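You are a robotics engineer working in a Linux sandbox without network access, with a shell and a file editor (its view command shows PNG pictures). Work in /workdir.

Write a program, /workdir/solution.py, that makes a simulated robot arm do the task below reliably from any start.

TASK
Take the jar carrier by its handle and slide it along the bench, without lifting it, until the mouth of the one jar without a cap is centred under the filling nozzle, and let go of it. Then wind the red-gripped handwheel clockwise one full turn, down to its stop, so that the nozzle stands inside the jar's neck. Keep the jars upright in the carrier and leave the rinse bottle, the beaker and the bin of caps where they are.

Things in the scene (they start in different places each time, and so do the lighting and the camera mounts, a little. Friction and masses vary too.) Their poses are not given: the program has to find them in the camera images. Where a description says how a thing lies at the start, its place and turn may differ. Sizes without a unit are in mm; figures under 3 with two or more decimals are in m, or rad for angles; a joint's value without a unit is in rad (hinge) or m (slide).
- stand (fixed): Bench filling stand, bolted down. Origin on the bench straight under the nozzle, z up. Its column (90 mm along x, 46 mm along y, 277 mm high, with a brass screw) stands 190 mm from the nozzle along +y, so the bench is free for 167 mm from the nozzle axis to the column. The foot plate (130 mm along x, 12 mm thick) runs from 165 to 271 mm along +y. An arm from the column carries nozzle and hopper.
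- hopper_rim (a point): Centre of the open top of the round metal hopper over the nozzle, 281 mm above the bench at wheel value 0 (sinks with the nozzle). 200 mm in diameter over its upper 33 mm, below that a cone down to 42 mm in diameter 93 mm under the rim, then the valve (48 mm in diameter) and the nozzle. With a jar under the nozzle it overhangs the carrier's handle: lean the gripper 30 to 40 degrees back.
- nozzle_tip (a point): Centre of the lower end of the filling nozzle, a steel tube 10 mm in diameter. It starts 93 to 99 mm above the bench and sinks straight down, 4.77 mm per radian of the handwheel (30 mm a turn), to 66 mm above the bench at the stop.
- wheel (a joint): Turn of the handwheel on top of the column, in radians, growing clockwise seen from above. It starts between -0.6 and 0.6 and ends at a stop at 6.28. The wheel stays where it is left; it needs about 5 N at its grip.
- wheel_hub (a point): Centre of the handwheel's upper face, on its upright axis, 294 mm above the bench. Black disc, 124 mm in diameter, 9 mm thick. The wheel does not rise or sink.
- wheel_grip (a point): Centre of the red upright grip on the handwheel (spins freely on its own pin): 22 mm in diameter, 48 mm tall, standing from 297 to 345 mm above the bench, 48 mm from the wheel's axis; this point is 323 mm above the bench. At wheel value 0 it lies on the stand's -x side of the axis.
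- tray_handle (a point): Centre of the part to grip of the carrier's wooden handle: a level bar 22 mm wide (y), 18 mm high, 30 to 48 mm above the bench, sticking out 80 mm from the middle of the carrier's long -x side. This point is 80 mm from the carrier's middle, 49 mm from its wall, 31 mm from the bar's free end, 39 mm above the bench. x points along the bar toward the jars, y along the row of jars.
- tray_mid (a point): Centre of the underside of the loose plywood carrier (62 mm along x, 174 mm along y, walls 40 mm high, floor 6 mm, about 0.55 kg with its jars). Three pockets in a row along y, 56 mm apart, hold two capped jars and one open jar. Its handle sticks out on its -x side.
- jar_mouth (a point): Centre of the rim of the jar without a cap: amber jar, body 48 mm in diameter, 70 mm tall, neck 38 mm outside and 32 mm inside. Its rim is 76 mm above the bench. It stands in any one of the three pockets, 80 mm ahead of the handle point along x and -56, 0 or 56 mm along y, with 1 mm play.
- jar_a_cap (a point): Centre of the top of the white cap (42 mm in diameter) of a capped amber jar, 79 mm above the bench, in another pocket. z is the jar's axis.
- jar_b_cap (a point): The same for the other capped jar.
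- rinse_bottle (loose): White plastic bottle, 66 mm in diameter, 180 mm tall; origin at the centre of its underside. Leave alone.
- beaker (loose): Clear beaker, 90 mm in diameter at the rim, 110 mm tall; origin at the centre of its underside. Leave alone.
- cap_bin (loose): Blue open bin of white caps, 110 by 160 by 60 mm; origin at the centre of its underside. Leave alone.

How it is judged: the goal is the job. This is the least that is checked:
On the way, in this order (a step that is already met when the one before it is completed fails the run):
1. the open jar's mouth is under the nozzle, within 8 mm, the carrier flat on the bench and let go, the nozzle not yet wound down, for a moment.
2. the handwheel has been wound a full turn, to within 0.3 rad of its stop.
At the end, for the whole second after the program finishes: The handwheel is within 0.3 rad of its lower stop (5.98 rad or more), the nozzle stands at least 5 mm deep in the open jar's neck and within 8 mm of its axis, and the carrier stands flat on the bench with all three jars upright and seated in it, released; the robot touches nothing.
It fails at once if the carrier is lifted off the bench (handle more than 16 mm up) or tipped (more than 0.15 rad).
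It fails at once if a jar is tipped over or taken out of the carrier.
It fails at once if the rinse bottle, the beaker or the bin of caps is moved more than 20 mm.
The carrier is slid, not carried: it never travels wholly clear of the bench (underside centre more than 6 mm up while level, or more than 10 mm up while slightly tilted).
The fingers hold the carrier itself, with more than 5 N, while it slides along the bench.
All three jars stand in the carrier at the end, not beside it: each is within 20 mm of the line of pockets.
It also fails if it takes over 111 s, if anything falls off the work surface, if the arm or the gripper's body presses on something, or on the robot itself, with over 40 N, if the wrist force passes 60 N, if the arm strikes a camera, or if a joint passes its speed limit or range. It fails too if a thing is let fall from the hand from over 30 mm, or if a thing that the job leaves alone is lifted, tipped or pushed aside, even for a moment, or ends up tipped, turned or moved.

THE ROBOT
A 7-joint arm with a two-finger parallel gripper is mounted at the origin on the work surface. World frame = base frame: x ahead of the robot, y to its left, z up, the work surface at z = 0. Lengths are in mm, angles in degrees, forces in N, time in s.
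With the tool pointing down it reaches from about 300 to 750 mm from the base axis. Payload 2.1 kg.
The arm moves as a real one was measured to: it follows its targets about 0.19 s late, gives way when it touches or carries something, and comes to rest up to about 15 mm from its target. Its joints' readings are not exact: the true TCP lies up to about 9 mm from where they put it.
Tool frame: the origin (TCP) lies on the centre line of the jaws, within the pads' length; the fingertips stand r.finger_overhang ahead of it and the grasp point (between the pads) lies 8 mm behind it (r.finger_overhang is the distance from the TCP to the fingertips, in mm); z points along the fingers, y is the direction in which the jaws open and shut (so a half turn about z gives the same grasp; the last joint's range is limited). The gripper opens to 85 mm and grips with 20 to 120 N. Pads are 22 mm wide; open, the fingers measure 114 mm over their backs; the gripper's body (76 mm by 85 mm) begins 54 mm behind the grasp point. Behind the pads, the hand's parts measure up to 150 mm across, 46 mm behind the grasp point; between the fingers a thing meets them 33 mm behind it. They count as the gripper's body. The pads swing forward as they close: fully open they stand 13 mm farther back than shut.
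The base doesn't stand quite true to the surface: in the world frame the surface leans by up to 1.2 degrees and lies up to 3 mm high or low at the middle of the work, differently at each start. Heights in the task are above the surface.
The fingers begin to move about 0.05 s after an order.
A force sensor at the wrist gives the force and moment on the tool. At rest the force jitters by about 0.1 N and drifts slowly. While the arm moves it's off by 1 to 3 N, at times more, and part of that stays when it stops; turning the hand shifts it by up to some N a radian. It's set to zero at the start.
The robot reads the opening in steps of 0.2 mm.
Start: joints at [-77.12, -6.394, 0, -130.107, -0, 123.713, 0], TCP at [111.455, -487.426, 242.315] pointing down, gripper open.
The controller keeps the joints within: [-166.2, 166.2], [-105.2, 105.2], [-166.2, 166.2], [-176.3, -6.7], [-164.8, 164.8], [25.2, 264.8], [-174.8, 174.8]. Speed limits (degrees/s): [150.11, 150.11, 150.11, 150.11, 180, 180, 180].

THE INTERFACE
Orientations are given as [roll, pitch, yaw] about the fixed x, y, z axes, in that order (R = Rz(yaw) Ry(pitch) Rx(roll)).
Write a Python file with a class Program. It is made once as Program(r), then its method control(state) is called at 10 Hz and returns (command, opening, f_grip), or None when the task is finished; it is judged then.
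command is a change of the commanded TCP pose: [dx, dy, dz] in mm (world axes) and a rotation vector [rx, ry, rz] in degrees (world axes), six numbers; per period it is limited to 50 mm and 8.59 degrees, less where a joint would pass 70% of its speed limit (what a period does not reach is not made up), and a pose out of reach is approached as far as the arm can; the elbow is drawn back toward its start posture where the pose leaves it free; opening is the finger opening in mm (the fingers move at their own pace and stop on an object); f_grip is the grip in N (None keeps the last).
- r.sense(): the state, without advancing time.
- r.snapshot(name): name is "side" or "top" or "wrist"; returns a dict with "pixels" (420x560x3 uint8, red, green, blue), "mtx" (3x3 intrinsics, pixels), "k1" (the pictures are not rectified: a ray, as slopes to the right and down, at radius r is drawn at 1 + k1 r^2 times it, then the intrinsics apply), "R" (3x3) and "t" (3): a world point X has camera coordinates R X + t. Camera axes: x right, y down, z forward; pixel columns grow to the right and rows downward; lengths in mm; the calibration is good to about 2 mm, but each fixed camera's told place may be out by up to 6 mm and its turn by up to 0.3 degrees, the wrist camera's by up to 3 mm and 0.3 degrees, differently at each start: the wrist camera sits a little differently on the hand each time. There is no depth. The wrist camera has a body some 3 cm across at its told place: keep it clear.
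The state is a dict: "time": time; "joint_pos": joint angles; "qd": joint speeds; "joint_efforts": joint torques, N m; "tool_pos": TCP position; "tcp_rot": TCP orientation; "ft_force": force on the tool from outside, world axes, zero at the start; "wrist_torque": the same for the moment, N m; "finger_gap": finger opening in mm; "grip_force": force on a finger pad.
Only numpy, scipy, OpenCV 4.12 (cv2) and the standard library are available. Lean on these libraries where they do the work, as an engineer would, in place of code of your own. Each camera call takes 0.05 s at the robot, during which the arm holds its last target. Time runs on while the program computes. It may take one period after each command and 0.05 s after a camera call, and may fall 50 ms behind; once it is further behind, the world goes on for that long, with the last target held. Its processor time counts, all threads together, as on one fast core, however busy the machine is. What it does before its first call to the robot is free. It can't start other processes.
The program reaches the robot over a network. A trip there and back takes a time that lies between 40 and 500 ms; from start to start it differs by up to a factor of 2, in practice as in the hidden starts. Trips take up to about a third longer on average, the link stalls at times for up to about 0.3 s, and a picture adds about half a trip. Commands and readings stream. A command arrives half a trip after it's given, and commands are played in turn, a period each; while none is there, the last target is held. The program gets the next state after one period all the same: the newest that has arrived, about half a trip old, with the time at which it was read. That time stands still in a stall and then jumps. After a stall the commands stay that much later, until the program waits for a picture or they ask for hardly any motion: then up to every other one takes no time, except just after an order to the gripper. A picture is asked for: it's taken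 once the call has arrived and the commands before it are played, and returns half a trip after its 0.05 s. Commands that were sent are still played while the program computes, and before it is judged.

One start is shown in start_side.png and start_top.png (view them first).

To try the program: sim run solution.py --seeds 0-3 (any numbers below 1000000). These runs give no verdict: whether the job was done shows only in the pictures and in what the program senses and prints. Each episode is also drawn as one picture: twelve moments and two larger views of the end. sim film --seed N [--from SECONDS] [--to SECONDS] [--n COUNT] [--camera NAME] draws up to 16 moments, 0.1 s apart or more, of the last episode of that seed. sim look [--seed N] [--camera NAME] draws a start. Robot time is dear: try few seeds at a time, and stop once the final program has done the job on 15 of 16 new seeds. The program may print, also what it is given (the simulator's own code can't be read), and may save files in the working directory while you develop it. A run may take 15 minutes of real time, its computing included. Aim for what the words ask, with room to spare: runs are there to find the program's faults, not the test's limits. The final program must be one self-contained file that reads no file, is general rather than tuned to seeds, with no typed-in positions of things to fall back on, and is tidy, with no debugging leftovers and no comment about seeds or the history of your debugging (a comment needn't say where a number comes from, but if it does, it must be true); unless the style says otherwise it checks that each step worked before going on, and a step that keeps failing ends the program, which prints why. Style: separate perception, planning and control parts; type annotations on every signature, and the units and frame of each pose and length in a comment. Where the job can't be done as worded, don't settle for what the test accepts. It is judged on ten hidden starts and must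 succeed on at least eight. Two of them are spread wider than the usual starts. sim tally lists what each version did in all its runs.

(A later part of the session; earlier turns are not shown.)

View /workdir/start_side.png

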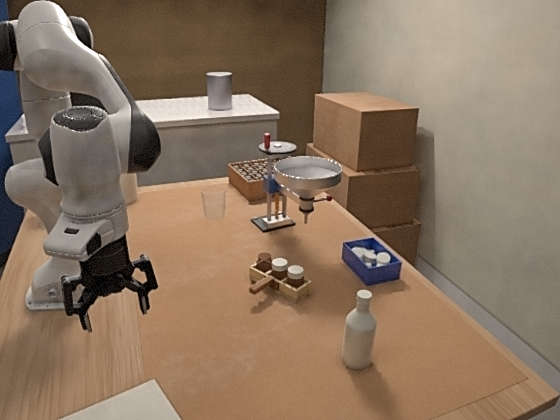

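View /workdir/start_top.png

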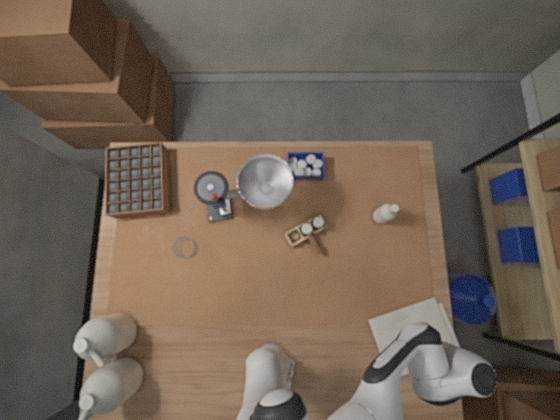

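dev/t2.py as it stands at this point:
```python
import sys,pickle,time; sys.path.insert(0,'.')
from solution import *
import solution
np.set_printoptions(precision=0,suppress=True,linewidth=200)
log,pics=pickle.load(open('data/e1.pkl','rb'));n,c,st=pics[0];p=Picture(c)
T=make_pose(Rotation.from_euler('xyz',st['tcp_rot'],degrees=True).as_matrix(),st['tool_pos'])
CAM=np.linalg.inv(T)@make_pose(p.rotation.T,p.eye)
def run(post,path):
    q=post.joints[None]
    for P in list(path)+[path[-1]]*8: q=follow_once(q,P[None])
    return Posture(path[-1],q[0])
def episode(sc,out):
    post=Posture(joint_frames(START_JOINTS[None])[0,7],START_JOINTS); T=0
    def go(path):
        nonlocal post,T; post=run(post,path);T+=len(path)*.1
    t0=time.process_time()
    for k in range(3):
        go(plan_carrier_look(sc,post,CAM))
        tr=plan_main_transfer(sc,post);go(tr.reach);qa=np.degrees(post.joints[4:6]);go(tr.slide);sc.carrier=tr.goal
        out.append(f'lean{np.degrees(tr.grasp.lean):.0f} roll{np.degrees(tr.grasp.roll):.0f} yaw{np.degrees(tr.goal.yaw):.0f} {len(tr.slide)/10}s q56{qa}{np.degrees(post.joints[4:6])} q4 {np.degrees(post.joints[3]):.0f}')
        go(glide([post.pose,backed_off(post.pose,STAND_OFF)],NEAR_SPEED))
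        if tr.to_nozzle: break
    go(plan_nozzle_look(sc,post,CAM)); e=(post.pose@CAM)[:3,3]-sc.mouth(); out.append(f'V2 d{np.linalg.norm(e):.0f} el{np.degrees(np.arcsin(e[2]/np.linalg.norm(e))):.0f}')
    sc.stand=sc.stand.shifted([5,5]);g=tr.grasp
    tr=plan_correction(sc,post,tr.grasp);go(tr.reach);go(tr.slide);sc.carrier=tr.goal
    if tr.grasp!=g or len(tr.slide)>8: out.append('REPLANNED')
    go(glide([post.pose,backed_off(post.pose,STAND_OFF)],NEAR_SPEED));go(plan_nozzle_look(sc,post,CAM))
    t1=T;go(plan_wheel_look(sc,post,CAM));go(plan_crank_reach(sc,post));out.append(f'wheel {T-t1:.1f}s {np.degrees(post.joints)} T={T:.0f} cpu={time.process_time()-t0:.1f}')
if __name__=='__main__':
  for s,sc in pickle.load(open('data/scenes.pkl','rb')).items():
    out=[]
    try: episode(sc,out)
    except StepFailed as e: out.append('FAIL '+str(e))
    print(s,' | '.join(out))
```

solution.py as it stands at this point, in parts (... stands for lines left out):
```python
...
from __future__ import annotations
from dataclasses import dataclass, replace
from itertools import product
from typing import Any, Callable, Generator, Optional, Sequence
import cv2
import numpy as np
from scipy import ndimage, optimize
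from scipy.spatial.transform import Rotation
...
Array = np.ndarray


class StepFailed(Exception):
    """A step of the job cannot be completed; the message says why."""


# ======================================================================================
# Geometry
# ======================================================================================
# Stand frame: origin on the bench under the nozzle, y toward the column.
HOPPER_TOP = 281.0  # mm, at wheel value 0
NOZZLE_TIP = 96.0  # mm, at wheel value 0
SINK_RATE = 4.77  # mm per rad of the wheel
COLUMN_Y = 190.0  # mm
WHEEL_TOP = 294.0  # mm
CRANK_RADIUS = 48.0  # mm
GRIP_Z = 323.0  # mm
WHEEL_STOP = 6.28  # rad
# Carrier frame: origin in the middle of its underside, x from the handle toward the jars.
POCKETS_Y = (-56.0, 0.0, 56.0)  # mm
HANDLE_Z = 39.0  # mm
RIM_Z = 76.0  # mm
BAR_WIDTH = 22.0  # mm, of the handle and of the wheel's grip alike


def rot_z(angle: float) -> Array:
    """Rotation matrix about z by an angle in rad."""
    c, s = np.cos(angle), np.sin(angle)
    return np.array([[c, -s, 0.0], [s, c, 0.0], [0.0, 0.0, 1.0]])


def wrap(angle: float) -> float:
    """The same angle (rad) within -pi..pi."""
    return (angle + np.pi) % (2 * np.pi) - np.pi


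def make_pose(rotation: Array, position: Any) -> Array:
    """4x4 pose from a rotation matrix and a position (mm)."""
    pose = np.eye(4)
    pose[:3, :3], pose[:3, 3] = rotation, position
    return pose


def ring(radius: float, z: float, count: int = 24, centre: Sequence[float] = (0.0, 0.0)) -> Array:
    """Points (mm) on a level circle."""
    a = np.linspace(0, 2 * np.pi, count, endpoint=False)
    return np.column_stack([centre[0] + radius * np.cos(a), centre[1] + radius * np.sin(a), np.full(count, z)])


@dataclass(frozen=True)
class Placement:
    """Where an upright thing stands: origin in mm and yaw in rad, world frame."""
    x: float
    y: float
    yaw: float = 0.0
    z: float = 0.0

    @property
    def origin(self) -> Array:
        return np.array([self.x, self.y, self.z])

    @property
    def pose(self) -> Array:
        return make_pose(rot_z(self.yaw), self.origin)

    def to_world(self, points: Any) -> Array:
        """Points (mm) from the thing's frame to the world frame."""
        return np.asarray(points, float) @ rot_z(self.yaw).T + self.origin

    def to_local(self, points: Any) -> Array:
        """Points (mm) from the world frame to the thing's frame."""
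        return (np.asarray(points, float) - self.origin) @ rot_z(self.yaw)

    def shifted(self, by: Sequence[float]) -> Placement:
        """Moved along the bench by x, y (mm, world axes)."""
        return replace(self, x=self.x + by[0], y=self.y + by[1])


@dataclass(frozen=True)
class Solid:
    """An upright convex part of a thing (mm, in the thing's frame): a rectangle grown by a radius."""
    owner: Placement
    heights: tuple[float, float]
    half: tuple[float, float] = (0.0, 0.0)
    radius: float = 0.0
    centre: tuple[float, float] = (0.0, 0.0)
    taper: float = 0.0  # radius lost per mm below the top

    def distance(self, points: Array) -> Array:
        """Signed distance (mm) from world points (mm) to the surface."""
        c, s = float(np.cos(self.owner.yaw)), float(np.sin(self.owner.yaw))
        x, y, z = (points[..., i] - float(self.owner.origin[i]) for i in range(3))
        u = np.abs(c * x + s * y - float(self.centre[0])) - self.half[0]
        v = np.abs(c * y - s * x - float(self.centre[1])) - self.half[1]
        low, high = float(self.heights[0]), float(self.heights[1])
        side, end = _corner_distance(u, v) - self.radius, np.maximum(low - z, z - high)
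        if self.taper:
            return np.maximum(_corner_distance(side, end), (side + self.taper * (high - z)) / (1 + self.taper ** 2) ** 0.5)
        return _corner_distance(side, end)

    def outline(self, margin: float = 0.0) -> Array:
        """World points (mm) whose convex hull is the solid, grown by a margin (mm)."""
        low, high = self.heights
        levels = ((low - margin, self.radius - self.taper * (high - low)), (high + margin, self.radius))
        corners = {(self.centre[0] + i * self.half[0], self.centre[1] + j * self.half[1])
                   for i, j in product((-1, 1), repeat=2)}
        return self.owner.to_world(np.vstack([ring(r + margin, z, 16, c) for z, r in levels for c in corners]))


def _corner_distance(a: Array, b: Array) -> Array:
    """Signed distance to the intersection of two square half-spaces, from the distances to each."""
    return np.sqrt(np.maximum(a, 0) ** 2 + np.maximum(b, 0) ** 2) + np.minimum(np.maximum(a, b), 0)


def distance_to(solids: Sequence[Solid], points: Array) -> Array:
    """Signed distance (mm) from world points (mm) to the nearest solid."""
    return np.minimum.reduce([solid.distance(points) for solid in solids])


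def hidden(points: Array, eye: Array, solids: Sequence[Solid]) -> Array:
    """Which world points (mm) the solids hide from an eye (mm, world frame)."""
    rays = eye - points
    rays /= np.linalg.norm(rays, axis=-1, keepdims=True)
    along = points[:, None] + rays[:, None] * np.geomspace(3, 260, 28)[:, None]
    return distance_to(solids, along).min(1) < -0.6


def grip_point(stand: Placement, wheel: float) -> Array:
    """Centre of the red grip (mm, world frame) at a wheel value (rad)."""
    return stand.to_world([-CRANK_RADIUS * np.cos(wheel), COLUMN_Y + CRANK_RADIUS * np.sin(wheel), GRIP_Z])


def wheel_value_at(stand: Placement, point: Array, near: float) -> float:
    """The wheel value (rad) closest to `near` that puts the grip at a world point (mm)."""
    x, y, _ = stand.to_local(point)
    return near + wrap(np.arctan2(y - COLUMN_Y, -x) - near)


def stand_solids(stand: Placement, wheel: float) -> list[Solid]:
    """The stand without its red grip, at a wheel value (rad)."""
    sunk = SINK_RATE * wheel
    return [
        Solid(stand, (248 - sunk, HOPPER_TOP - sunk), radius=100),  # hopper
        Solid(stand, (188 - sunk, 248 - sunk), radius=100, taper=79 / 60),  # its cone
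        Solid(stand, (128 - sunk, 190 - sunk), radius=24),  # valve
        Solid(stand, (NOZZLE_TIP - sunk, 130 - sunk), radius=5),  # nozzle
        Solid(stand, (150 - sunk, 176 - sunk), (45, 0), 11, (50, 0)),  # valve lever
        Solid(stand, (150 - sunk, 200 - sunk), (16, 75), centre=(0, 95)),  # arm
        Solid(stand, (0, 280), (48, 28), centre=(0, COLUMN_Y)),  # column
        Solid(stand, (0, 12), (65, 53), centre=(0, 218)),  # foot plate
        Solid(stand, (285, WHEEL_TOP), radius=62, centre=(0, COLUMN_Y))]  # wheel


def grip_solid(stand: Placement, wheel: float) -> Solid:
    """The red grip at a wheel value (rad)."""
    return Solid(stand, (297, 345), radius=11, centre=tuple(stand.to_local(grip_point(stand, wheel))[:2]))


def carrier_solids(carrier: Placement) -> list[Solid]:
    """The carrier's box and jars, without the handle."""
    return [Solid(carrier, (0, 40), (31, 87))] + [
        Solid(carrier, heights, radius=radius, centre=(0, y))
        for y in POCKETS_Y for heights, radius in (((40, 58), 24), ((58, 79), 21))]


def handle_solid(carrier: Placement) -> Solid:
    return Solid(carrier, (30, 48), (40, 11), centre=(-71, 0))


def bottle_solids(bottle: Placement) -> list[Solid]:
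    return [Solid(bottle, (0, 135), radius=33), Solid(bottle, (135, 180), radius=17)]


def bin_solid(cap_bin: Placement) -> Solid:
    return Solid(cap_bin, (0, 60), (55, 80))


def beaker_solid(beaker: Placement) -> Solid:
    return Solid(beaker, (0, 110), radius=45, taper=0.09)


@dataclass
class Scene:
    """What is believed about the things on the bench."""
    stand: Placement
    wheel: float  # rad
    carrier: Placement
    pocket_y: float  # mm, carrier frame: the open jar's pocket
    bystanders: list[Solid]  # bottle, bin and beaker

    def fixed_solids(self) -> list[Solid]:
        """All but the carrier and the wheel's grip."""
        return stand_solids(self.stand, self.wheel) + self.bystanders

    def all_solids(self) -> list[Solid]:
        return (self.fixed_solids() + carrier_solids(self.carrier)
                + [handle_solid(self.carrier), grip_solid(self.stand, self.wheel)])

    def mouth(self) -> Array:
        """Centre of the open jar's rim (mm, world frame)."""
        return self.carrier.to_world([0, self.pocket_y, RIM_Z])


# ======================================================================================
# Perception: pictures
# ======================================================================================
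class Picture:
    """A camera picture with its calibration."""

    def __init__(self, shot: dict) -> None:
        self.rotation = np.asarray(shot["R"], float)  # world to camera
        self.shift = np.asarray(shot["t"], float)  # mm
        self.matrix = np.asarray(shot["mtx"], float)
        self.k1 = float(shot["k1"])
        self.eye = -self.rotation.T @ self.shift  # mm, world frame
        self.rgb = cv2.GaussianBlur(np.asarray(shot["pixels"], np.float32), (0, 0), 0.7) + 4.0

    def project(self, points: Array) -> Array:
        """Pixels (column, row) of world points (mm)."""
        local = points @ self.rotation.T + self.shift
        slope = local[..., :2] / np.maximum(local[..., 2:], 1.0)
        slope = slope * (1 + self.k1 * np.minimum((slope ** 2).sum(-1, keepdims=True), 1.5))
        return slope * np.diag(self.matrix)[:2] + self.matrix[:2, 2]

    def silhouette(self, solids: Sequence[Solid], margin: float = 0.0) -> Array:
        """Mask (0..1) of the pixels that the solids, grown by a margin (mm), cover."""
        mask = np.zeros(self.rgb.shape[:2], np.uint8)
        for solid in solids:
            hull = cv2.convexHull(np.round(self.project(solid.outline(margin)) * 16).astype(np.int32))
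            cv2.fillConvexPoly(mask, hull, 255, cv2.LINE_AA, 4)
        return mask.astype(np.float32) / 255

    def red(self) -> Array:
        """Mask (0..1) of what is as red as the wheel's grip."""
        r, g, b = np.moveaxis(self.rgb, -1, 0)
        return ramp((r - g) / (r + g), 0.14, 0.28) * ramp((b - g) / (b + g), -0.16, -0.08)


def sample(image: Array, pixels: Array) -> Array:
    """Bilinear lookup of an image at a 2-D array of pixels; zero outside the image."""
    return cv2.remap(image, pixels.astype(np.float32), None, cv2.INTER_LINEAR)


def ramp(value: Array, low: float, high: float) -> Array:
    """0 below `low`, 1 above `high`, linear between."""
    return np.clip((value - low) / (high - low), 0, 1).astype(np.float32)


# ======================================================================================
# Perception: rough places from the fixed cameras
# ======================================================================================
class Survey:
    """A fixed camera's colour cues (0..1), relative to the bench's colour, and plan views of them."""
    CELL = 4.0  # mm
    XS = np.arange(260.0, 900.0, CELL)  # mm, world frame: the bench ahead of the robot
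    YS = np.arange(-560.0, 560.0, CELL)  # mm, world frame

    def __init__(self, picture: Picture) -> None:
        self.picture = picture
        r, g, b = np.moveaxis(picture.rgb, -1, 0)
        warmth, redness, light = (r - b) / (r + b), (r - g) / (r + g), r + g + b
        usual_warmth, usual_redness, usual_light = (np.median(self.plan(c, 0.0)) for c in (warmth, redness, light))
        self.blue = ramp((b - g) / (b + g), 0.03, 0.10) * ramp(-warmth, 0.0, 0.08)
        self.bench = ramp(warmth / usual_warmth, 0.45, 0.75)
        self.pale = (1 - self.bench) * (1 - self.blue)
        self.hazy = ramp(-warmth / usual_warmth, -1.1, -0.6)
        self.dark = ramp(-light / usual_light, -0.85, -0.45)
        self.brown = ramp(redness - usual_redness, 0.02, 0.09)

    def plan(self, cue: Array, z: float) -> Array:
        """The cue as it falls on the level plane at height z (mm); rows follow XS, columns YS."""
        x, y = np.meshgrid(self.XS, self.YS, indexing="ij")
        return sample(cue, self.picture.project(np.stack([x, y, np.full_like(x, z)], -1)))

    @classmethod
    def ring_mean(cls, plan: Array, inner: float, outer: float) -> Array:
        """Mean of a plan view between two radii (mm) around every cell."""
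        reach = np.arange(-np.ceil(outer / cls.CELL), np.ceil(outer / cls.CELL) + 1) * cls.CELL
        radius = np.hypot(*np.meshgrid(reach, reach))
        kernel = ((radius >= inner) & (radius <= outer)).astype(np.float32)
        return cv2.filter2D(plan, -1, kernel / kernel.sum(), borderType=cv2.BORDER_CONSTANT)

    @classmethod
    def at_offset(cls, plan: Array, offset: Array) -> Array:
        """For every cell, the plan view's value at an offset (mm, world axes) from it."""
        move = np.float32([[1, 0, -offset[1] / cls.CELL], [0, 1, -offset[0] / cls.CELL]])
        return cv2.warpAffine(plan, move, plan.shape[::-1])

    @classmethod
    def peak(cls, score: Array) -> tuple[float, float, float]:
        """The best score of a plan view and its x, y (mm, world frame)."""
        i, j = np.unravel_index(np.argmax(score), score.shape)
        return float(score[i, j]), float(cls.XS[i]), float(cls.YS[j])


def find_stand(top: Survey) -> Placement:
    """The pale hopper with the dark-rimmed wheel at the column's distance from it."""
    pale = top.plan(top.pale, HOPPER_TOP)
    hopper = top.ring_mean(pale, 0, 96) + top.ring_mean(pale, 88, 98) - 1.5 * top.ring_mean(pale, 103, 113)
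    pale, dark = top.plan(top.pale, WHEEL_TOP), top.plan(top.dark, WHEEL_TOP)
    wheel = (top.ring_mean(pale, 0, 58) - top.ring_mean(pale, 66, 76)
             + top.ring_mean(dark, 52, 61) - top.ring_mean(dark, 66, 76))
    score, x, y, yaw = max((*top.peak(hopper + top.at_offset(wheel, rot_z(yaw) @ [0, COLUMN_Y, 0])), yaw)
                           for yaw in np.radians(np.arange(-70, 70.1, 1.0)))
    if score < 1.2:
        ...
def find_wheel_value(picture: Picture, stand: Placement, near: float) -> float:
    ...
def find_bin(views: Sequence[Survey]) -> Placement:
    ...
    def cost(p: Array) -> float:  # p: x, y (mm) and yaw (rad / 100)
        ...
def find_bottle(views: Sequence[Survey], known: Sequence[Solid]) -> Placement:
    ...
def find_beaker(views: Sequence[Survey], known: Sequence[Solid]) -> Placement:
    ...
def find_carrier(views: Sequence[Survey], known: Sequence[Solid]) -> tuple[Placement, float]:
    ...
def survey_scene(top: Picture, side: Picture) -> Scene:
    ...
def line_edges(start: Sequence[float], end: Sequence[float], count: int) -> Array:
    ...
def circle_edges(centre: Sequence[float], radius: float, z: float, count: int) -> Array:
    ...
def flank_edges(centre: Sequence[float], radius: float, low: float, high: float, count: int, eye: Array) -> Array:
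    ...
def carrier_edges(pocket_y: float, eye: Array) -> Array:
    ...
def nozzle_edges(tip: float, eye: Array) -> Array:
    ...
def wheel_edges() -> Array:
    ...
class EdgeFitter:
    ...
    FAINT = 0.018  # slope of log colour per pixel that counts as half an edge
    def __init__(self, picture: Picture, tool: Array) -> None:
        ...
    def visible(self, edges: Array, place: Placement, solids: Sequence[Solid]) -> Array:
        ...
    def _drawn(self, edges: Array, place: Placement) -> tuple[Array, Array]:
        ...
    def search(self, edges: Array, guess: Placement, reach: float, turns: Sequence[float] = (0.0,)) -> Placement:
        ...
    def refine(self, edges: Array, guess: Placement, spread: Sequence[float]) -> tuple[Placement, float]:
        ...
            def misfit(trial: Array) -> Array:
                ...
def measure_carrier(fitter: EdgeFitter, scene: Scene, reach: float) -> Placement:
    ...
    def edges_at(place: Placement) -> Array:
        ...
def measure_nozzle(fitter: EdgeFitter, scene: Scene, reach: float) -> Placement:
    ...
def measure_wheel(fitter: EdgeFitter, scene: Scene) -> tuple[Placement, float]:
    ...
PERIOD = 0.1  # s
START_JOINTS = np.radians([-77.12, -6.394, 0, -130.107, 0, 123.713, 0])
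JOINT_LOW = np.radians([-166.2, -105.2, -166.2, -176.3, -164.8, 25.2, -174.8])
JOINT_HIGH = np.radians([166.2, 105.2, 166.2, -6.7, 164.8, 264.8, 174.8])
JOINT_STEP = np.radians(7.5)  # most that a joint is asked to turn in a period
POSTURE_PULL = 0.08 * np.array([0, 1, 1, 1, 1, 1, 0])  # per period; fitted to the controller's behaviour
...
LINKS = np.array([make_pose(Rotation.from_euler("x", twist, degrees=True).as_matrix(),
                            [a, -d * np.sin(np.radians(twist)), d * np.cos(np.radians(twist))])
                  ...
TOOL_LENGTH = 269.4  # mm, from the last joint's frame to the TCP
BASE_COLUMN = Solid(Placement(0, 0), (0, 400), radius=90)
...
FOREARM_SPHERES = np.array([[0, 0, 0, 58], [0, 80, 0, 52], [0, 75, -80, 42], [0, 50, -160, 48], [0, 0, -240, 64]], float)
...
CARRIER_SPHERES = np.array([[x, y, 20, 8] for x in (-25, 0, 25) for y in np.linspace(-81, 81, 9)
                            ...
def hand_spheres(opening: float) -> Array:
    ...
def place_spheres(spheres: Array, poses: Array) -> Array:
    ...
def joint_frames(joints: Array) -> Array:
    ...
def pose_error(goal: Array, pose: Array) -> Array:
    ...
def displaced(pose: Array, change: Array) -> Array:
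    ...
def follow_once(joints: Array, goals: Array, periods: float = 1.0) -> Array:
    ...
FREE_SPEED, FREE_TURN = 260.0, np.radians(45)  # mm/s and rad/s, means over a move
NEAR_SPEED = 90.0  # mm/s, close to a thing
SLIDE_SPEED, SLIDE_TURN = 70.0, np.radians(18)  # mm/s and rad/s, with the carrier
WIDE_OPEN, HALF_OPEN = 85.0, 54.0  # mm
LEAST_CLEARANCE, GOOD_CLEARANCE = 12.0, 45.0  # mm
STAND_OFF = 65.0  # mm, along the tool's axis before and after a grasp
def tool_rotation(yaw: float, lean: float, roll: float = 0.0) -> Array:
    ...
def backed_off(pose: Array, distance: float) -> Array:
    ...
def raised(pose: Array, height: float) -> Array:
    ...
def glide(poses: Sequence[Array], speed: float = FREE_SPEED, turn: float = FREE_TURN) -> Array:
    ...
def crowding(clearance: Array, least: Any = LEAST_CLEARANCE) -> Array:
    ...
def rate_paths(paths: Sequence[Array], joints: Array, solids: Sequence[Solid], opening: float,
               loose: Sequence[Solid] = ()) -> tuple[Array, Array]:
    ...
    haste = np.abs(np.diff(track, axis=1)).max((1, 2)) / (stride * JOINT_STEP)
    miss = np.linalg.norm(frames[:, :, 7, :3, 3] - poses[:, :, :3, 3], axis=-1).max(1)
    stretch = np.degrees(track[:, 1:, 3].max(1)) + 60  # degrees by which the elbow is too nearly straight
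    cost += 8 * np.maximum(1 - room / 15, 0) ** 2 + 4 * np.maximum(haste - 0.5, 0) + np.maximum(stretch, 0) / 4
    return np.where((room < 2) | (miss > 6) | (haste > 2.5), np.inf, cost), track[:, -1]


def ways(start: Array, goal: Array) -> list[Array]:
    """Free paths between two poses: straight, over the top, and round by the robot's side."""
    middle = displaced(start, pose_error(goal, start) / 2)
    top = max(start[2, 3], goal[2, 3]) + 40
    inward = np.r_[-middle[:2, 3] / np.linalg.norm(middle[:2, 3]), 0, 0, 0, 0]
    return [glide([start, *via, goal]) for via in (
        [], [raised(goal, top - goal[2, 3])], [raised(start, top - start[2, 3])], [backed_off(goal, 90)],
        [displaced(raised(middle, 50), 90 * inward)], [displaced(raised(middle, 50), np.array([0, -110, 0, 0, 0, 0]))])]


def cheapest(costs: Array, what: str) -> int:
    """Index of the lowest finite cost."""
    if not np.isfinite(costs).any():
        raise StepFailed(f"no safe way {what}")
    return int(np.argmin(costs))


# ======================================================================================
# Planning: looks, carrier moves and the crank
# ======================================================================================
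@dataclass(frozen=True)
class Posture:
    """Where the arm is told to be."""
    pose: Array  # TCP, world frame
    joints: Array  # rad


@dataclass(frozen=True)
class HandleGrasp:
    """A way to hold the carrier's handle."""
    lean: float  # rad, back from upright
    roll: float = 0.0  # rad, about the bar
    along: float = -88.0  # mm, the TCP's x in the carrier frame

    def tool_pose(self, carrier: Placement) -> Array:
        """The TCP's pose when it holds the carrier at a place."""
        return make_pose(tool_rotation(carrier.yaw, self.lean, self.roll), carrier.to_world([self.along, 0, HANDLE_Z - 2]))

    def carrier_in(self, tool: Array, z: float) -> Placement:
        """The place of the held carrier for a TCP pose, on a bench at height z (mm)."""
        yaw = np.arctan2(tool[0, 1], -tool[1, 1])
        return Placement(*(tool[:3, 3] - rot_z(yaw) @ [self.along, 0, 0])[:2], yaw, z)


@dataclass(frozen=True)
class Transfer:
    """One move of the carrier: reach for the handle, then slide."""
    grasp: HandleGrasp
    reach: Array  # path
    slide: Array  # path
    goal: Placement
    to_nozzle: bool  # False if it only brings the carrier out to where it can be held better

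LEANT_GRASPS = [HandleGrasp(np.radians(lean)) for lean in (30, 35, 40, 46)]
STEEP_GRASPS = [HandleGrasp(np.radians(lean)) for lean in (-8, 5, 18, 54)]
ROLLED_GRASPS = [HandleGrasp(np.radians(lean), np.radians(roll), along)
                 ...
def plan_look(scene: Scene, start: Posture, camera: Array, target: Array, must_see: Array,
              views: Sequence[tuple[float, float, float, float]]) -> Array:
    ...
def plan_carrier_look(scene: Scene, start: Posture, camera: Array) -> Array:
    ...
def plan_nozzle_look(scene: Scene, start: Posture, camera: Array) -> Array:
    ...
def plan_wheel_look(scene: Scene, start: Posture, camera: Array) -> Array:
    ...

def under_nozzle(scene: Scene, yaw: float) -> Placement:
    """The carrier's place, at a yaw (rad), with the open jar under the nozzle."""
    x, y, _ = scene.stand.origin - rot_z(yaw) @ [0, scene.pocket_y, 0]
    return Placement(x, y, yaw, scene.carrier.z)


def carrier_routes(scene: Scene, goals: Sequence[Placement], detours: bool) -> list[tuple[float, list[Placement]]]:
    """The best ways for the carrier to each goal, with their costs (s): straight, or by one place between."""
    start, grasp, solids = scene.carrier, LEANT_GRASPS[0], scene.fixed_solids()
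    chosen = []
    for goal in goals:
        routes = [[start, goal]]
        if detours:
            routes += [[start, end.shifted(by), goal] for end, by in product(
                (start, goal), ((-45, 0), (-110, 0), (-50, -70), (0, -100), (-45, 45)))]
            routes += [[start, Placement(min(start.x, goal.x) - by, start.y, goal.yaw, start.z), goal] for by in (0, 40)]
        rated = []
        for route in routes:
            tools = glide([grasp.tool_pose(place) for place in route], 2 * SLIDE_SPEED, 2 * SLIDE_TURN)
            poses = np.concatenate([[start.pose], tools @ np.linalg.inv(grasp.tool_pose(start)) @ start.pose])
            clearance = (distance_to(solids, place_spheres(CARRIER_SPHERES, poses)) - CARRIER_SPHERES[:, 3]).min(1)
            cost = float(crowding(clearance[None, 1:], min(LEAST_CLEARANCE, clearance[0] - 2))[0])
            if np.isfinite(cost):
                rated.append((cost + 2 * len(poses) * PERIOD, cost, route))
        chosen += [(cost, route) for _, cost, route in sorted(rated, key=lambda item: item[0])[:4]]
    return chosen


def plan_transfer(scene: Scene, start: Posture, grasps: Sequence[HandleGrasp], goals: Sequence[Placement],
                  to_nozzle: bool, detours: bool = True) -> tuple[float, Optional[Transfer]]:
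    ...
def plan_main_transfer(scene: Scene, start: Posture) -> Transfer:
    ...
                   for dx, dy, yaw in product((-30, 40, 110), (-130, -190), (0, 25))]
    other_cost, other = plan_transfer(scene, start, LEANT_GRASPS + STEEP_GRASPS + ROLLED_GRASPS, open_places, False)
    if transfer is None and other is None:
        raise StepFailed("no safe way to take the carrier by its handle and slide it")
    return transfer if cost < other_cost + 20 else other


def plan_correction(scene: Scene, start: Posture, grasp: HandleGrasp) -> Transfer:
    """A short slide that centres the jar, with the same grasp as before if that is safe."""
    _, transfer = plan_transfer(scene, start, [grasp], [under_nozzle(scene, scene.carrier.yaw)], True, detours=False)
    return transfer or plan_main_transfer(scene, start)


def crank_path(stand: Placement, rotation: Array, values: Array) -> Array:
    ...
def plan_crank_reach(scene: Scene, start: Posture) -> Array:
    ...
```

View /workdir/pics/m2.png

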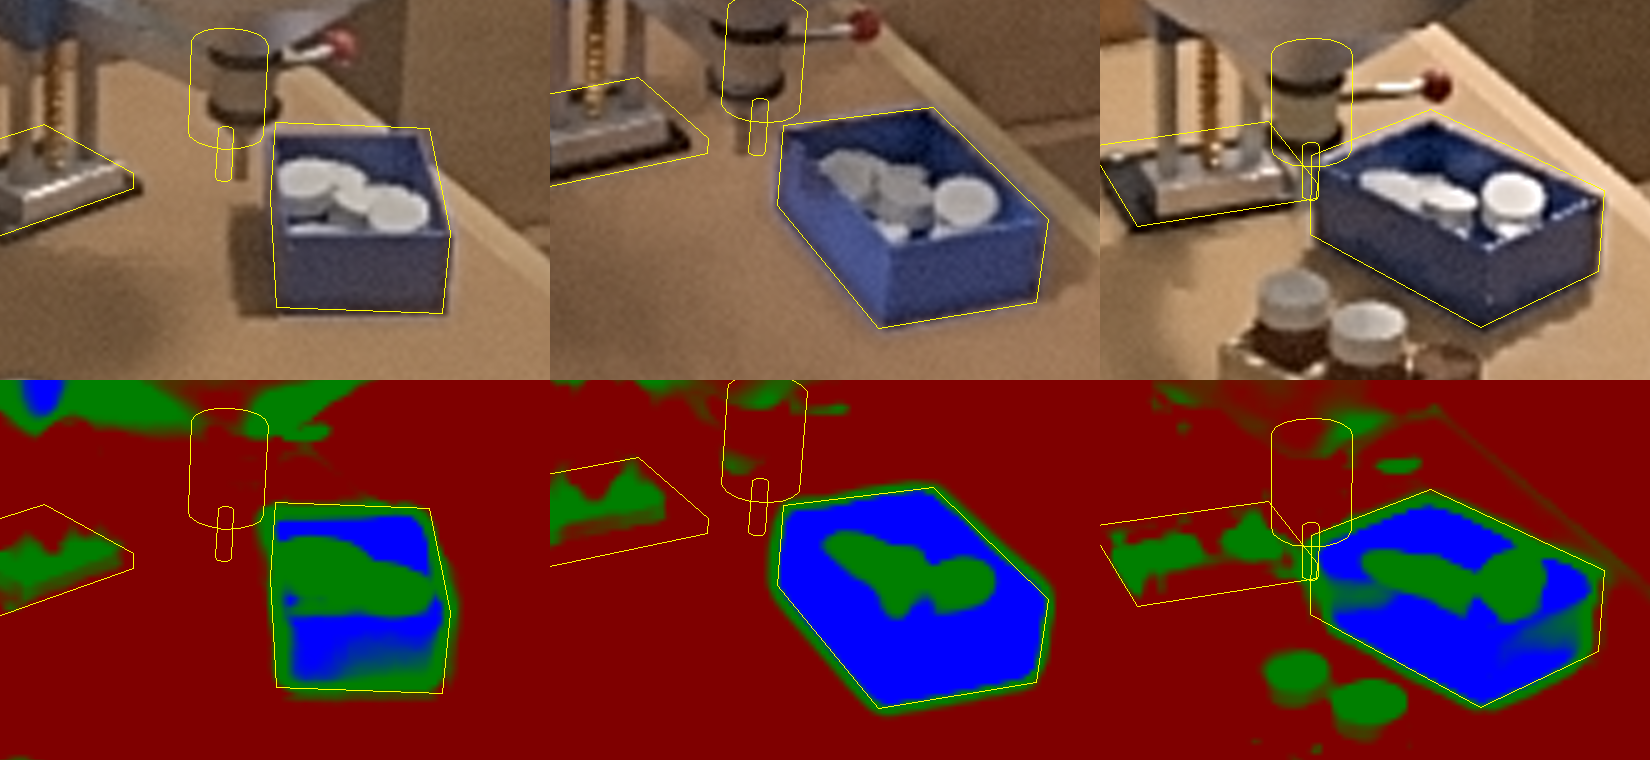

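```bash
cd /workdir; cat > dev/build2.py <<'EE'
s=open('solution.py').read()
def between(a,b,new):
    global s
    i=s.index(a); j=s.index(b,i); s=s[:i]+new+s[j:]
between('def ways(','def cheapest','''def ways(start: Array, goal: Array) -> list[Array]:
    """Free paths between two poses: straight, over the top, round the side, and with the hand set upright midway."""
    middle = displaced(start, pose_error(goal, start) / 2)
    top = max(start[2, 3], goal[2, 3]) + 40
    inward = np.r_[-middle[:2, 3] / np.linalg.norm(middle[:2, 3]), 0, 0, 0, 0]
    heading = np.arctan2(start[1, 3], start[0, 3])
    upright = [make_pose(tool_rotation(heading + turn, 0.2), rot_z(heading - 0.25) @ [380, 0, top - 40]) for turn in (0, 0.8)]
    return [glide([start, *via, goal]) for via in (
        [], [raised(goal, top - goal[2, 3])], [raised(start, top - start[2, 3])], [backed_off(goal, 90)],
        [displaced(raised(middle, 50), 90 * inward)], [displaced(raised(middle, 50), np.array([0, -110, 0, 0, 0, 0]))],
        upright[:1], upright[1:])]


''')
between('def carrier_routes(','def plan_correction','''def carrier_routes(scene: Scene, goal: Placement, detours: bool, least: float) -> list[tuple[float, list[Placement]]]:
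    """The best ways for the carrier to a goal, straight or by one place between, with their costs (s).

    `least` is the clearance (mm) it must keep from other things, unless it starts closer.
    """
    start, grasp, solids = scene.carrier, LEANT_GRASPS[0], scene.fixed_solids()
    routes = [[start, goal]]
    if detours:
        routes += [[start, end.shifted(by), goal] for end, by in product(
            (start, goal), ((-45, 0), (-110, 0), (-50, -70), (0, -100), (-45, 45)))]
        routes += [[start, Placement(min(start.x, goal.x) - by, start.y, goal.yaw, start.z), goal] for by in (0, 40)]
    rated = []
    for route in routes:
        tools = glide([grasp.tool_pose(place) for place in route], 2 * SLIDE_SPEED, 2 * SLIDE_TURN)
        poses = np.concatenate([[start.pose], tools @ np.linalg.inv(grasp.tool_pose(start)) @ start.pose])
        clearance = (distance_to(solids, place_spheres(CARRIER_SPHERES, poses)) - CARRIER_SPHERES[:, 3]).min(1)
        if clearance.min() >= min(least, clearance[0] - 2):
            rated.append((float(crowding(clearance[None], -np.inf)[0]), 2 * len(poses) * PERIOD, route))
    return [(cost, route) for cost, _, route in sorted(rated, key=lambda item: item[0] + item[1])[:5]]


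def plan_transfer(scene: Scene, start: Posture, grasps: Sequence[HandleGrasp], goals: dict[Placement, float],
                  detours: bool = True, least: float = LEAST_CLEARANCE) -> Optional[Transfer]:
    """The cheapest transfer with one of the grasps to one of the goals, each with an added cost (s); or none."""
    fixed = scene.fixed_solids() + [grip_solid(scene.stand, scene.wheel)]
    spheres = hand_spheres(HALF_OPEN)
    reaches = []
    for grasp in grasps:
        pose = grasp.tool_pose(scene.carrier)
        if (distance_to(fixed, place_spheres(spheres, pose)) - spheres[:, 3]).min() > LEAST_CLEARANCE:
            before = backed_off(pose, STAND_OFF)
            last = glide([before, pose], NEAR_SPEED)
            reaches += [(grasp, np.concatenate([way, last])) for way in ways(start.pose, before)]
    if not reaches:
        return None
    costs, joints = rate_paths([path for _, path in reaches], start.joints, fixed, HALF_OPEN, carrier_solids(scene.carrier))
    costs += [14 * abs(grasp.roll) + (abs(grasp.along) < 80) for grasp, _ in reaches]
    best_reach: dict[HandleGrasp, int] = {}
    for i in np.argsort(costs)[:np.isfinite(costs).sum()]:
        best_reach.setdefault(reaches[i][0], i)
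    routes = [(cost + extra, route) for goal, extra in goals.items()
              for cost, route in carrier_routes(scene, goal, detours, least)]
    options = list(product(list(best_reach.values())[:5], routes))
    if not options:
        return None
    slides = [glide([reaches[i][0].tool_pose(place) for place in route], SLIDE_SPEED, SLIDE_TURN) for i, (_, route) in options]
    with_retreat = [np.concatenate([slide, glide([slide[-1], backed_off(slide[-1], 1.7 * STAND_OFF)])]) for slide in slides]
    totals, _ = rate_paths(with_retreat, joints[[i for i, _ in options]], fixed, HALF_OPEN)
    totals += [costs[i] + route_cost for i, (route_cost, _) in options]
    best = int(np.argmin(totals))
    i, (_, route) = options[best]
    return Transfer(*reaches[i], slides[best], route[-1], totals[best]) if np.isfinite(totals[best]) else None


def plan_main_transfer(scene: Scene, start: Posture) -> Transfer:
    """Straight to the nozzle if there is room for that; else first out into the open, to be taken hold of anew."""
    heading = np.arctan2(scene.stand.y, scene.stand.x)
    goals = {under_nozzle(scene, heading + turn): 0.0 for turn in np.radians(np.arange(-35, 56, 10))}
    for least in (LEAST_CLEARANCE, 2.0):
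        direct = plan_transfer(scene, start, LEANT_GRASPS, goals, least=least)
        if direct and direct.cost < 40:
            return direct
        stops = {}
        for turn, back, aside in product((0.25, 0.7), (20, 110), (0, 130)):
            stop = under_nozzle(scene, heading + turn).shifted(rot_z(heading + turn) @ [-back, -aside, 0])
            onward = plan_transfer(replace(scene, carrier=stop), start, LEANT_GRASPS[2:3], goals, False, least)
            if onward and back + aside > 100:
                stops[stop] = onward.cost + 5
        staged = plan_transfer(scene, start, LEANT_GRASPS + STEEP_GRASPS + ROLLED_GRASPS, stops, least=least)
        if direct or staged:
            return min(filter(None, (direct, staged)), key=lambda transfer: transfer.cost)
    raise StepFailed("no safe way to take the carrier by its handle and slide it under the nozzle")


''')
s=s.replace("    to_nozzle: bool  # False if it only brings the carrier out to where it can be held better\n","    cost: float  # s\n")
s=s.replace('''    _, transfer = plan_transfer(scene, start, [grasp], [under_nozzle(scene, scene.carrier.yaw)], True, detours=False)
    return transfer or plan_main_transfer(scene, start)''','''    goals = {under_nozzle(scene, scene.carrier.yaw): 0.0}
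    return plan_transfer(scene, start, [grasp], goals, detours=False, least=2.0) or plan_main_transfer(scene, start)''')
s=s.replace('''    def mouth(self) -> Array:
        """Centre of the open jar's rim (mm, world frame)."""
        return self.carrier.to_world([0, self.pocket_y, RIM_Z])
''','''    def to_nozzle(self) -> Array:
        """From the open jar's axis to the nozzle's: x, y (mm, world axes)."""
        return (self.stand.origin - self.carrier.to_world([0, self.pocket_y, 0]))[:2]
''')
s=s.replace('#CONTROL#','''# ======================================================================================
# Control
# ======================================================================================
Steps = Generator[Array, None, Any]  # yields one pose change a period: mm and degrees, world axes


class Arm:
    """Streams paths to the robot, trims its resting error, and watches the wrist force."""
    RESPONSE = 0.4  # s, for the arm to act on a command once it has it
    FREE_FORCE = 22.0  # N, more than this means a collision

    def __init__(self, robot: Any) -> None:
        self.robot = robot
        self.state = robot.sense()
        self.joints = START_JOINTS  # rad, expected for the commanded pose
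        self.commanded = joint_frames(START_JOINTS[None])[0, 7]
        self.wanted = self.commanded  # the commanded pose is this one displaced by the trim
        self.trim = np.zeros(6)  # mm and rad, world axes
        self.opening, self.squeeze = WIDE_OPEN, 40.0  # mm, N
        self.trip = 0.3  # s, to the robot and back
        self.force_zero = np.zeros(3)
        self.force_limit = self.FREE_FORCE

    @property
    def time(self) -> float:
        return float(self.state["time"])

    @property
    def pose(self) -> Array:
        """The TCP's pose as the robot reads it."""
        return make_pose(Rotation.from_euler("xyz", self.state["tcp_rot"], degrees=True).as_matrix(), self.state["tool_pos"])

    @property
    def force(self) -> Array:
        """Force on the tool (N, world axes) since it was last zeroed."""
        return np.asarray(self.state["ft_force"]) - self.force_zero

    def zero_force(self) -> None:
        self.force_zero = np.array(self.state["ft_force"], float)

    def posture(self) -> Posture:
        """Where the next path starts."""
        return Posture(self.wanted, self.joints)

    def pictures(self, *names: str) -> list[Picture]:
        """Takes pictures; the time that several take tells the link's delay."""
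        before = self.robot.sense()["time"]
        shots = [self.robot.snapshot(name) for name in names]
        self.state = self.robot.sense()
        if len(names) > 2:
            self.trip = float(np.clip(((self.time - before) / len(names) - 0.05) / 1.5, 0.05, 0.6))
        return [Picture(shot) for shot in shots]

    def step(self, wanted: Array) -> Steps:
        """Commands the next pose, over several periods if one would turn a joint too fast."""
        self.wanted = wanted
        goal = displaced(wanted, self.trim)
        turn = np.abs(follow_once(self.joints[None], goal[None])[0] - self.joints).max()
        for left in range(int(turn / JOINT_STEP) + 1, 0, -1):
            change = pose_error(goal, self.commanded) / left
            self.commanded = displaced(self.commanded, change)
            self.joints = follow_once(self.joints[None], self.commanded[None])[0]
            yield np.r_[change[:3], np.degrees(change[3:])]
            if np.linalg.norm(self.force) > self.force_limit:
                raise StepFailed(f"the hand met a force of {np.linalg.norm(self.force):.0f} N that it did not expect")

    def travel(self, path: Array) -> Steps:
        """Follows a free path, letting the trim fade."""
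        for pose in path:
            self.trim *= 0.85
            yield from self.step(pose)

    def rest(self, each_period: Callable[[], None] = lambda: None) -> Steps:
        """Holds the pose until the commands have been played and the arm stands still."""
        began, earlier = self.time, self.state
        while self.time < began + self.trip + self.RESPONSE + 1.2:
            each_period()
            yield from self.step(self.wanted)
            if self.time > earlier["time"] + 0.05:
                speed = np.linalg.norm(np.subtract(self.state["tool_pos"], earlier["tool_pos"])) / (self.time - earlier["time"])
                if self.time > began + self.trip + self.RESPONSE and speed < 5:  # mm/s
                    break
                earlier = self.state
        self.joints = follow_once(np.radians(self.state["joint_pos"])[None], self.commanded[None], 0.0)[0]

    def settle(self, shift: float, turn: float, tries: int) -> Steps:
        """Trims until the TCP is within a shift (mm) and a turn (rad) of the wanted pose; returns the shift left."""
        for left in range(tries, -1, -1):
            yield from self.rest()
            error = pose_error(self.wanted, self.pose)
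            if not left or (np.linalg.norm(error[:3]) < shift and np.linalg.norm(error[3:]) < turn):
                return float(np.linalg.norm(error[:3]))
            self.trim += error

    def grip(self, squeeze: float) -> Steps:
        """Shuts the fingers with a force (N); returns whether they hold a bar of the expected width."""
        self.opening, self.squeeze = 0.0, squeeze
        began, gaps = self.time, []
        while self.time < began + self.trip + 2.0:
            yield from self.step(self.wanted)
            gaps.append(self.state["finger_gap"])
            if self.state["grip_force"] > 0.4 * squeeze and len(gaps) > 2 and abs(gaps[-3] - gaps[-1]) < 0.7:
                return BAR_WIDTH - 5 < gaps[-1] < BAR_WIDTH + 9
        return False

    def let_go(self) -> Steps:
        """Opens the fingers part way."""
        self.opening = HALF_OPEN
        began = self.time
        while self.state["finger_gap"] < BAR_WIDTH + 12:
            if self.time > began + 3.0:
                raise StepFailed("the fingers do not open")
            yield from self.step(self.wanted)
        self.force_limit = self.FREE_FORCE


# ======================================================================================
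# The job
# ======================================================================================
class Program:
    """Surveys the bench, centres the open jar under the nozzle, and winds the nozzle down."""
    CENTRED, CENTRED_ENOUGH = 2.5, 5.0  # mm between jar and nozzle: aimed for, and accepted when time is short
    LAST_CORRECTION = 66.0  # s, the latest start of a correction that leaves time for the wheel
    BENCH_PRESS = 4.0  # N, keeps the carrier down while it slides
    CRANK_SPEED = 1.1  # rad/s
    STOP_FORCE = 14.0  # N, along the grip's circle

    def __init__(self, r: Any) -> None:
        self.arm = Arm(r)
        self.scene: Scene
        self.camera: Array  # pose of the wrist camera in the tool frame
        self.steps = self.run()

    def control(self, state: dict) -> Optional[tuple[Array, float, float]]:
        self.arm.state = state
        command = next(self.steps, None)
        return None if command is None else (command, self.arm.opening, self.arm.squeeze)

    def run(self) -> Steps:
        try:
            self.survey()
            yield from self.centre_jar()
            yield from self.wind_wheel()
        except StepFailed as failure:
            print(f"Stopped at {self.arm.time:.1f} s: {failure}.")
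            yield from self.stand_down()

    def survey(self) -> None:
        top, side, wrist = self.arm.pictures("top", "side", "wrist")
        self.camera = np.linalg.inv(self.arm.pose) @ make_pose(wrist.rotation.T, wrist.eye)
        self.scene = survey_scene(top, side)

    def look(self, plan: Callable[[Scene, Posture, Array], Array], measure: Callable[[EdgeFitter], Any]) -> Steps:
        """Aims the wrist camera and returns what is measured, trying again from a little aside if that fails."""
        path = plan(self.scene, self.arm.posture(), self.camera)
        self.arm.opening = WIDE_OPEN
        for last_try in (False, False, True):
            yield from self.arm.travel(path)
            yield from self.arm.rest()
            picture, = self.arm.pictures("wrist")
            tool = make_pose(picture.rotation.T, picture.eye) @ np.linalg.inv(self.camera)
            try:
                return measure(EdgeFitter(picture, tool))
            except StepFailed:
                if last_try:
                    raise
            path = glide([self.arm.wanted, self.arm.wanted @ make_pose(np.eye(3), [0, 15, -10])])

    def centre_jar(self) -> Steps:
        """Slides the carrier and checks the result, until the open jar stands under the nozzle."""
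        arm, scene = self.arm, self.scene
        grasp = None  # of the last transfer, if that went to the nozzle
        for _ in range(6):
            if grasp is None:
                scene.carrier = yield from self.look(plan_carrier_look, lambda fitter: measure_carrier(fitter, scene, 26))
                transfer = plan_main_transfer(scene, arm.posture())
            else:
                transfer = plan_correction(scene, arm.posture(), grasp)
            held = yield from self.move_carrier(transfer)
            at_nozzle = held and np.linalg.norm(replace(scene, carrier=transfer.goal).to_nozzle()) < 1
            grasp = transfer.grasp if at_nozzle else None
            if at_nozzle:
                yield from self.look(plan_nozzle_look, self.compare_jar_and_nozzle)
                offset = float(np.linalg.norm(scene.to_nozzle()))
                print(f"{arm.time:.1f} s: the open jar stands {offset:.1f} mm from the nozzle's axis.")
                if offset < (self.CENTRED if arm.time < self.LAST_CORRECTION - 12 else self.CENTRED_ENOUGH):
                    return
            if arm.time > self.LAST_CORRECTION + 10:
                break
        raise StepFailed("the open jar could not be centred under the nozzle")

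    def compare_jar_and_nozzle(self, fitter: EdgeFitter) -> None:
        """Updates the scene from one picture of both.

        The hand knows better than the camera where it left the carrier, so the nozzle is placed
        relative to that: the errors of camera and joint readings then drop out of a correction.
        """
        scene = self.scene
        seen = replace(scene, carrier=measure_carrier(fitter, scene, 14))
        seen.stand = measure_nozzle(fitter, seen, 26)
        if np.linalg.norm((seen.carrier.origin - scene.carrier.origin)[:2]) > 12:
            scene.carrier = seen.carrier
        scene.carrier = replace(scene.carrier, z=seen.carrier.z)
        scene.stand = replace(scene.stand.shifted(seen.to_nozzle() - scene.to_nozzle()), z=seen.carrier.z)

    def move_carrier(self, transfer: Transfer) -> Steps:
        """Takes the handle, slides the carrier, lets go and backs off; returns whether it got hold of the handle."""
        arm, scene, grasp = self.arm, self.scene, transfer.grasp
        arm.opening = HALF_OPEN
        yield from arm.travel(transfer.reach)
        miss = yield from arm.settle(2.0, np.radians(1.2), 2)
        arm.zero_force()
        held = miss < 8 and (yield from arm.grip(60.0))
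        if held:
            slipped_along = scene.carrier.to_local(arm.pose[:3, 3])[0]
            yield from self.slide(transfer, replace(grasp, along=slipped_along))
        yield from arm.let_go()
        yield from arm.travel(glide([arm.wanted, backed_off(arm.wanted, STAND_OFF)], NEAR_SPEED))
        return held

    def slide(self, transfer: Transfer, grasp: HandleGrasp) -> Steps:
        """Slides the held carrier to its goal, feeling for the bench's height on the way."""
        arm, scene = self.arm, self.scene
        arm.force_limit = 32.0

        def press_on_bench() -> None:
            arm.trim[2] += np.clip(0.07 * (arm.force[2] - self.BENCH_PRESS), -0.8, 0.8)

        for pose in transfer.slide:
            press_on_bench()
            yield from arm.step(pose)
        jar = [0, scene.pocket_y, 0]
        for left in range(4, -1, -1):
            yield from arm.rest(press_on_bench)
            scene.carrier = grasp.carrier_in(arm.pose, scene.carrier.z)
            error = (transfer.goal.to_world(jar) - scene.carrier.to_world(jar))[:2]
            if not left or np.linalg.norm(error) < 1.2:
                break
            arm.trim[:2] += error
        if arm.state["finger_gap"] < BAR_WIDTH - 6:
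            raise StepFailed("the handle slipped out of the fingers")

    def wind_wheel(self) -> Steps:
        """Cranks the wheel to its stop and checks that it got there."""
        arm, scene = self.arm, self.scene
        for _ in range(2):
            scene.stand, scene.wheel = yield from self.look(plan_wheel_look, lambda fitter: measure_wheel(fitter, scene))
            reach = plan_crank_reach(scene, arm.posture())
            arm.opening = HALF_OPEN + 12
            yield from arm.travel(reach)
            miss = yield from arm.settle(3.5, np.radians(3), 1)
            arm.zero_force()
            held = miss < 10 and (yield from arm.grip(40.0))
            if held:
                yield from self.crank()
            yield from arm.let_go()
            yield from arm.travel(glide([arm.wanted, raised(arm.wanted, STAND_OFF)], NEAR_SPEED))
            if held:
                _, scene.wheel = yield from self.look(plan_wheel_look, lambda fitter: measure_wheel(fitter, scene))
                print(f"{arm.time:.1f} s: the wheel stands at {scene.wheel:.2f} rad.")
                if scene.wheel > WHEEL_STOP - 0.2:
                    return
        raise StepFailed("the wheel could not be wound down to its stop")

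    def crank(self) -> Steps:
        """Leads the held grip round its circle until the wheel's stop holds it back, then eases off."""
        arm, scene = self.arm, self.scene
        arm.force_limit = 42.0
        rotation, lead, speed = arm.wanted[:3, :3], scene.wheel, 0.0
        while lead < WHEEL_STOP + 0.8:
            speed = min(speed + 0.2, self.CRANK_SPEED, max(1.3 * (WHEEL_STOP + 0.2 - lead), 0.3))
            lead += speed * PERIOD
            arm.trim[2] += np.clip(0.05 * arm.force[2], -0.5, 0.5)
            yield from arm.step(crank_path(scene.stand, rotation, [lead])[0])
            scene.wheel = wheel_value_at(scene.stand, arm.pose[:3, 3], scene.wheel)
            forward = rot_z(scene.stand.yaw) @ [np.sin(scene.wheel), np.cos(scene.wheel), 0]
            resistance = -arm.force @ forward
            if resistance > (self.STOP_FORCE if scene.wheel > WHEEL_STOP - 0.3 else 2 * self.STOP_FORCE):
                break
        if scene.wheel < WHEEL_STOP - 0.5:
            raise StepFailed(f"the wheel jams at {scene.wheel:.1f} rad")
        yield from arm.travel(crank_path(scene.stand, rotation, np.linspace(lead, scene.wheel + 0.1, 5)))

    def stand_down(self) -> Steps:
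        """After a failure: stops pushing, lets go and backs away a little."""
        arm = self.arm
        arm.force_limit, arm.trim = np.inf, np.zeros(6)
        yield from arm.travel(glide([arm.commanded, arm.pose]))
        arm.opening = max(arm.opening, HALF_OPEN)
        yield from arm.rest()
        yield from arm.travel(glide([arm.wanted, backed_off(arm.wanted, 30)], NEAR_SPEED))
''')
open('solution.py','w').write(s)
EE
python3 dev/build2.py
sed -i 's/if tr.to_nozzle: break/if np.linalg.norm(sc.to_nozzle())<1: break/; s/sc.mouth()/sc.carrier.to_world([0,sc.pocket_y,76])/; s/{len(tr.slide)\/10}s/{len(tr.slide)\/10}s c{tr.cost:.0f}/' dev/t2.py; OMP_NUM_THREADS=1 python3 dev/t2.py
```

```text
0 lean40 roll0 yaw45 2.7s c10 q56[105. 156.][ 76. 145.] q4 -134 | V2 d312 el28 | wheel 5.1s [  6.  11.   5. -96.  -1. 107. -16.] T=18 cpu=0.7
1 lean40 roll0 yaw56 2.4s c9 q56[ 78. 152.][ 68. 143.] q4 -137 | V2 d312 el28 | wheel 4.8s [  13.  -20.   10. -131.    4.  111.   17.] T=18 cpu=0.7
2 lean46 roll0 yaw51 3.3s c10 q56[135. 156.][ 83. 137.] q4 -137 | V2 d312 el28 | wheel 5.0s [  10.    2.    6. -108.   -0.  110.   22.] T=19 cpu=0.6
3 lean40 roll0 yaw13 3.4s c12 q56[108. 148.][126. 159.] q4 -134 | V2 d312 el28 | wheel 5.0s [  12.    7.    3. -102.   -0.  108.   19.] T=19 cpu=0.7
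4 lean40 roll0 yaw45 3.2s c11 q56[ 83. 151.][ 68. 148.] q4 -126 | V2 d312 el28 | wheel 5.1s [  3.  11.   5. -99.  -2. 122.   3.] T=18 cpu=0.7
6 lean40 roll0 yaw48 3.0s c10 q56[ 84. 149.][ 78. 149.] q4 -133 | V2 d312 el28 | wheel 4.7s [  17.   -1.    9. -112.    0.  110.    4.] T=18 cpu=0.7
8 lean40 roll0 yaw57 3.5s c11 q56[116. 152.][ 82. 145.] q4 -139 | V2 d312 el28 | wheel 4.6s [  26.  -14.   10. -125.    3.  112.    1.] T=18 cpu=0.7
9 lean35 roll0 yaw32 4.9s c19 q56[ 10. 214.][-24. 181.] q4 -138 | V2 d312 el28 | wheel 4.9s [ -31.   -6.   46. -115.    5.  111.   18.] T=20 cpu=0.7
12 lean46 roll0 yaw68 5.7s c14 q56[ 97. 140.][ 84. 136.] q4 -155 | V2 d312 el28 | wheel 4.9s [  25.   -9.    9. -120.    2.  111.   21.] T=21 cpu=0.8
16 FAIL no safe way to take the carrier by its handle and slide it under the nozzle
18 lean40 roll0 yaw39 4.4s c34 q56[134. 163.][ 91. 144.] q4 -147 | V2 d312 el28 | wheel 4.6s [   9.   -7.   10. -118.    1.  111.    3.] T=19 cpu=0.6
22 lean-20 roll48 yaw23 4.5s c65 q56[23. 93.][-1. 88.] q4 -96 | lean46 roll0 yaw38 2.3s c8 q56[ 79. 134.][ 84. 136.] q4 -153 | V2 d312 el28 | wheel 4.8s [  -4.  -21.   10. -132.    4.  111.   18.] T=30 cpu=1.1
23 lean40 roll0 yaw1 4.6s c13 q56[ 98. 153.][139. 162.] q4 -129 | V2 d312 el28 | FAIL no safe way to aim the wrist camera
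24 lean46 roll0 yaw10 0.4s c7 q56[123. 144.][119. 144.] q4 -149 | V2 d312 el28 | wheel 4.7s [  -2.  -17.    9. -128.    3.  112.   19.] T=16 cpu=0.6
29 lean35 roll0 yaw39 4.9s c31 q56[-13. 219.][-28. 188.] q4 -138 | V2 d312 el28 | wheel 5.0s [-96. -35.  99. -98.  41. 112. -25.] T=20 cpu=0.6
30 lean5 roll0 yaw47 4.4s c28 q56[ -1. 158.][  9. 161.] q4 -150 | lean46 roll0 yaw62 2.3s c8 q56[ 79. 134.][ 84. 137.] q4 -153 | V2 d312 el28 | wheel 4.6s [  21.  -12.   11. -124.    2.  112.    1.] T=24 cpu=1.4
31 lean40 roll0 yaw1 5.3s c17 q56[ 73. 141.][136. 163.] q4 -126 | V2 d312 el28 | FAIL no safe way to aim the wrist camera
33 lean46 roll0 yaw37 5.0s c23 q56[126. 147.][112. 149.] q4 -131 | V2 d312 el28 | wheel 5.0s [  16.   10.    4. -101.   -1.  123.    3.] T=21 cpu=0.6
35 lean46 roll0 yaw41 2.3s c9 q56[ 86. 134.][ 83. 138.] q4 -141 | V2 d312 el28 | wheel 5.0s [  -4.   -4.    7. -114.    0.  111.   18.] T=18 cpu=0.7
41 lean40 roll0 yaw-1 4.9s c33 q56[112. 149.][138. 165.] q4 -122 | V2 d312 el28 | REPLANNED | wheel 3.4s [  84.    2.  -62. -118.    2.  143.    1.] T=20 cpu=1.1
42 lean35 roll0 yaw48 5.4s c30 q56[ -0. 213.][-108.  220.] q4 -136 | V2 d312 el28 | wheel 3.7s [ -89.  -51.   68. -117. -122.  247.  150.] T=19 cpu=0.6
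46 lean18 roll0 yaw25 2.1s c22 q56[ 51. 182.][ 33. 161.] q4 -138 | lean40 roll0 yaw10 1.7s c7 q56[ 77. 145.][109. 158.] q4 -133 | V2 d312 el28 | wheel 4.9s [   1.    2.    6. -108.   -0.  110.  -17.] T=22 cpu=1.3
47 lean46 roll0 yaw53 2.0s c9 q56[ 93. 149.][ 77. 142.] q4 -129 | V2 d312 el28 | wheel 5.0s [  11.    9.    7. -102.   -2.  123.    4.] T=18 cpu=0.7
48 lean54 roll0 yaw32 2.2s c20 q56[ 84. 140.][ 77. 133.] q4 -127 | lean40 roll0 yaw47 1.9s c6 q56[ 68. 145.][ 68. 143.] q4 -139 | V2 d312 el28 | wheel 4.6s [   6.  -22.   10. -133.    4.  111.   -1.] T=24 cpu=1.4
50 lean40 roll0 yaw12 5.4s c16 q56[114. 160.][143. 160.] q4 -136 | V2 d312 el28 | FAIL no safe way to aim the wrist camera
54 lean46 roll0 yaw-4 4.4s c13 q56[ 99. 142.][147. 157.] q4 -126 | V2 d312 el28 | FAIL no safe way to aim the wrist camera
61 lean5 roll30 yaw12 1.8s c43 q56[ 46. 139.][ 28. 129.] q4 -131 | lean46 roll0 yaw43 2.0s c11 q56[122. 144.][ 94. 138.] q4 -151 | V2 d312 el28 | wheel 4.8s [  11.  -20.    9. -131.    3.  111.   18.] T=23 cpu=1.3
65 lean46 roll0 yaw55 4.2s c27 q56[145. 154.][ 85. 135.] q4 -150 | V2 d312 el28 | wheel 4.7s [  15.   -1.   10. -112.    0.  110.    4.] T=20 cpu=0.6
67 lean35 roll30 yaw26 1.9s c38 q56[ 70. 139.][ 37. 118.] q4 -107 | lean40 roll0 yaw41 1.9s c8 q56[ 67. 146.][ 67. 143.] q4 -138 | V2 d312 el28 | wheel 4.9s [  -1.  -16.   11. -128.    3.  112.   20.] T=24 cpu=1.3
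```

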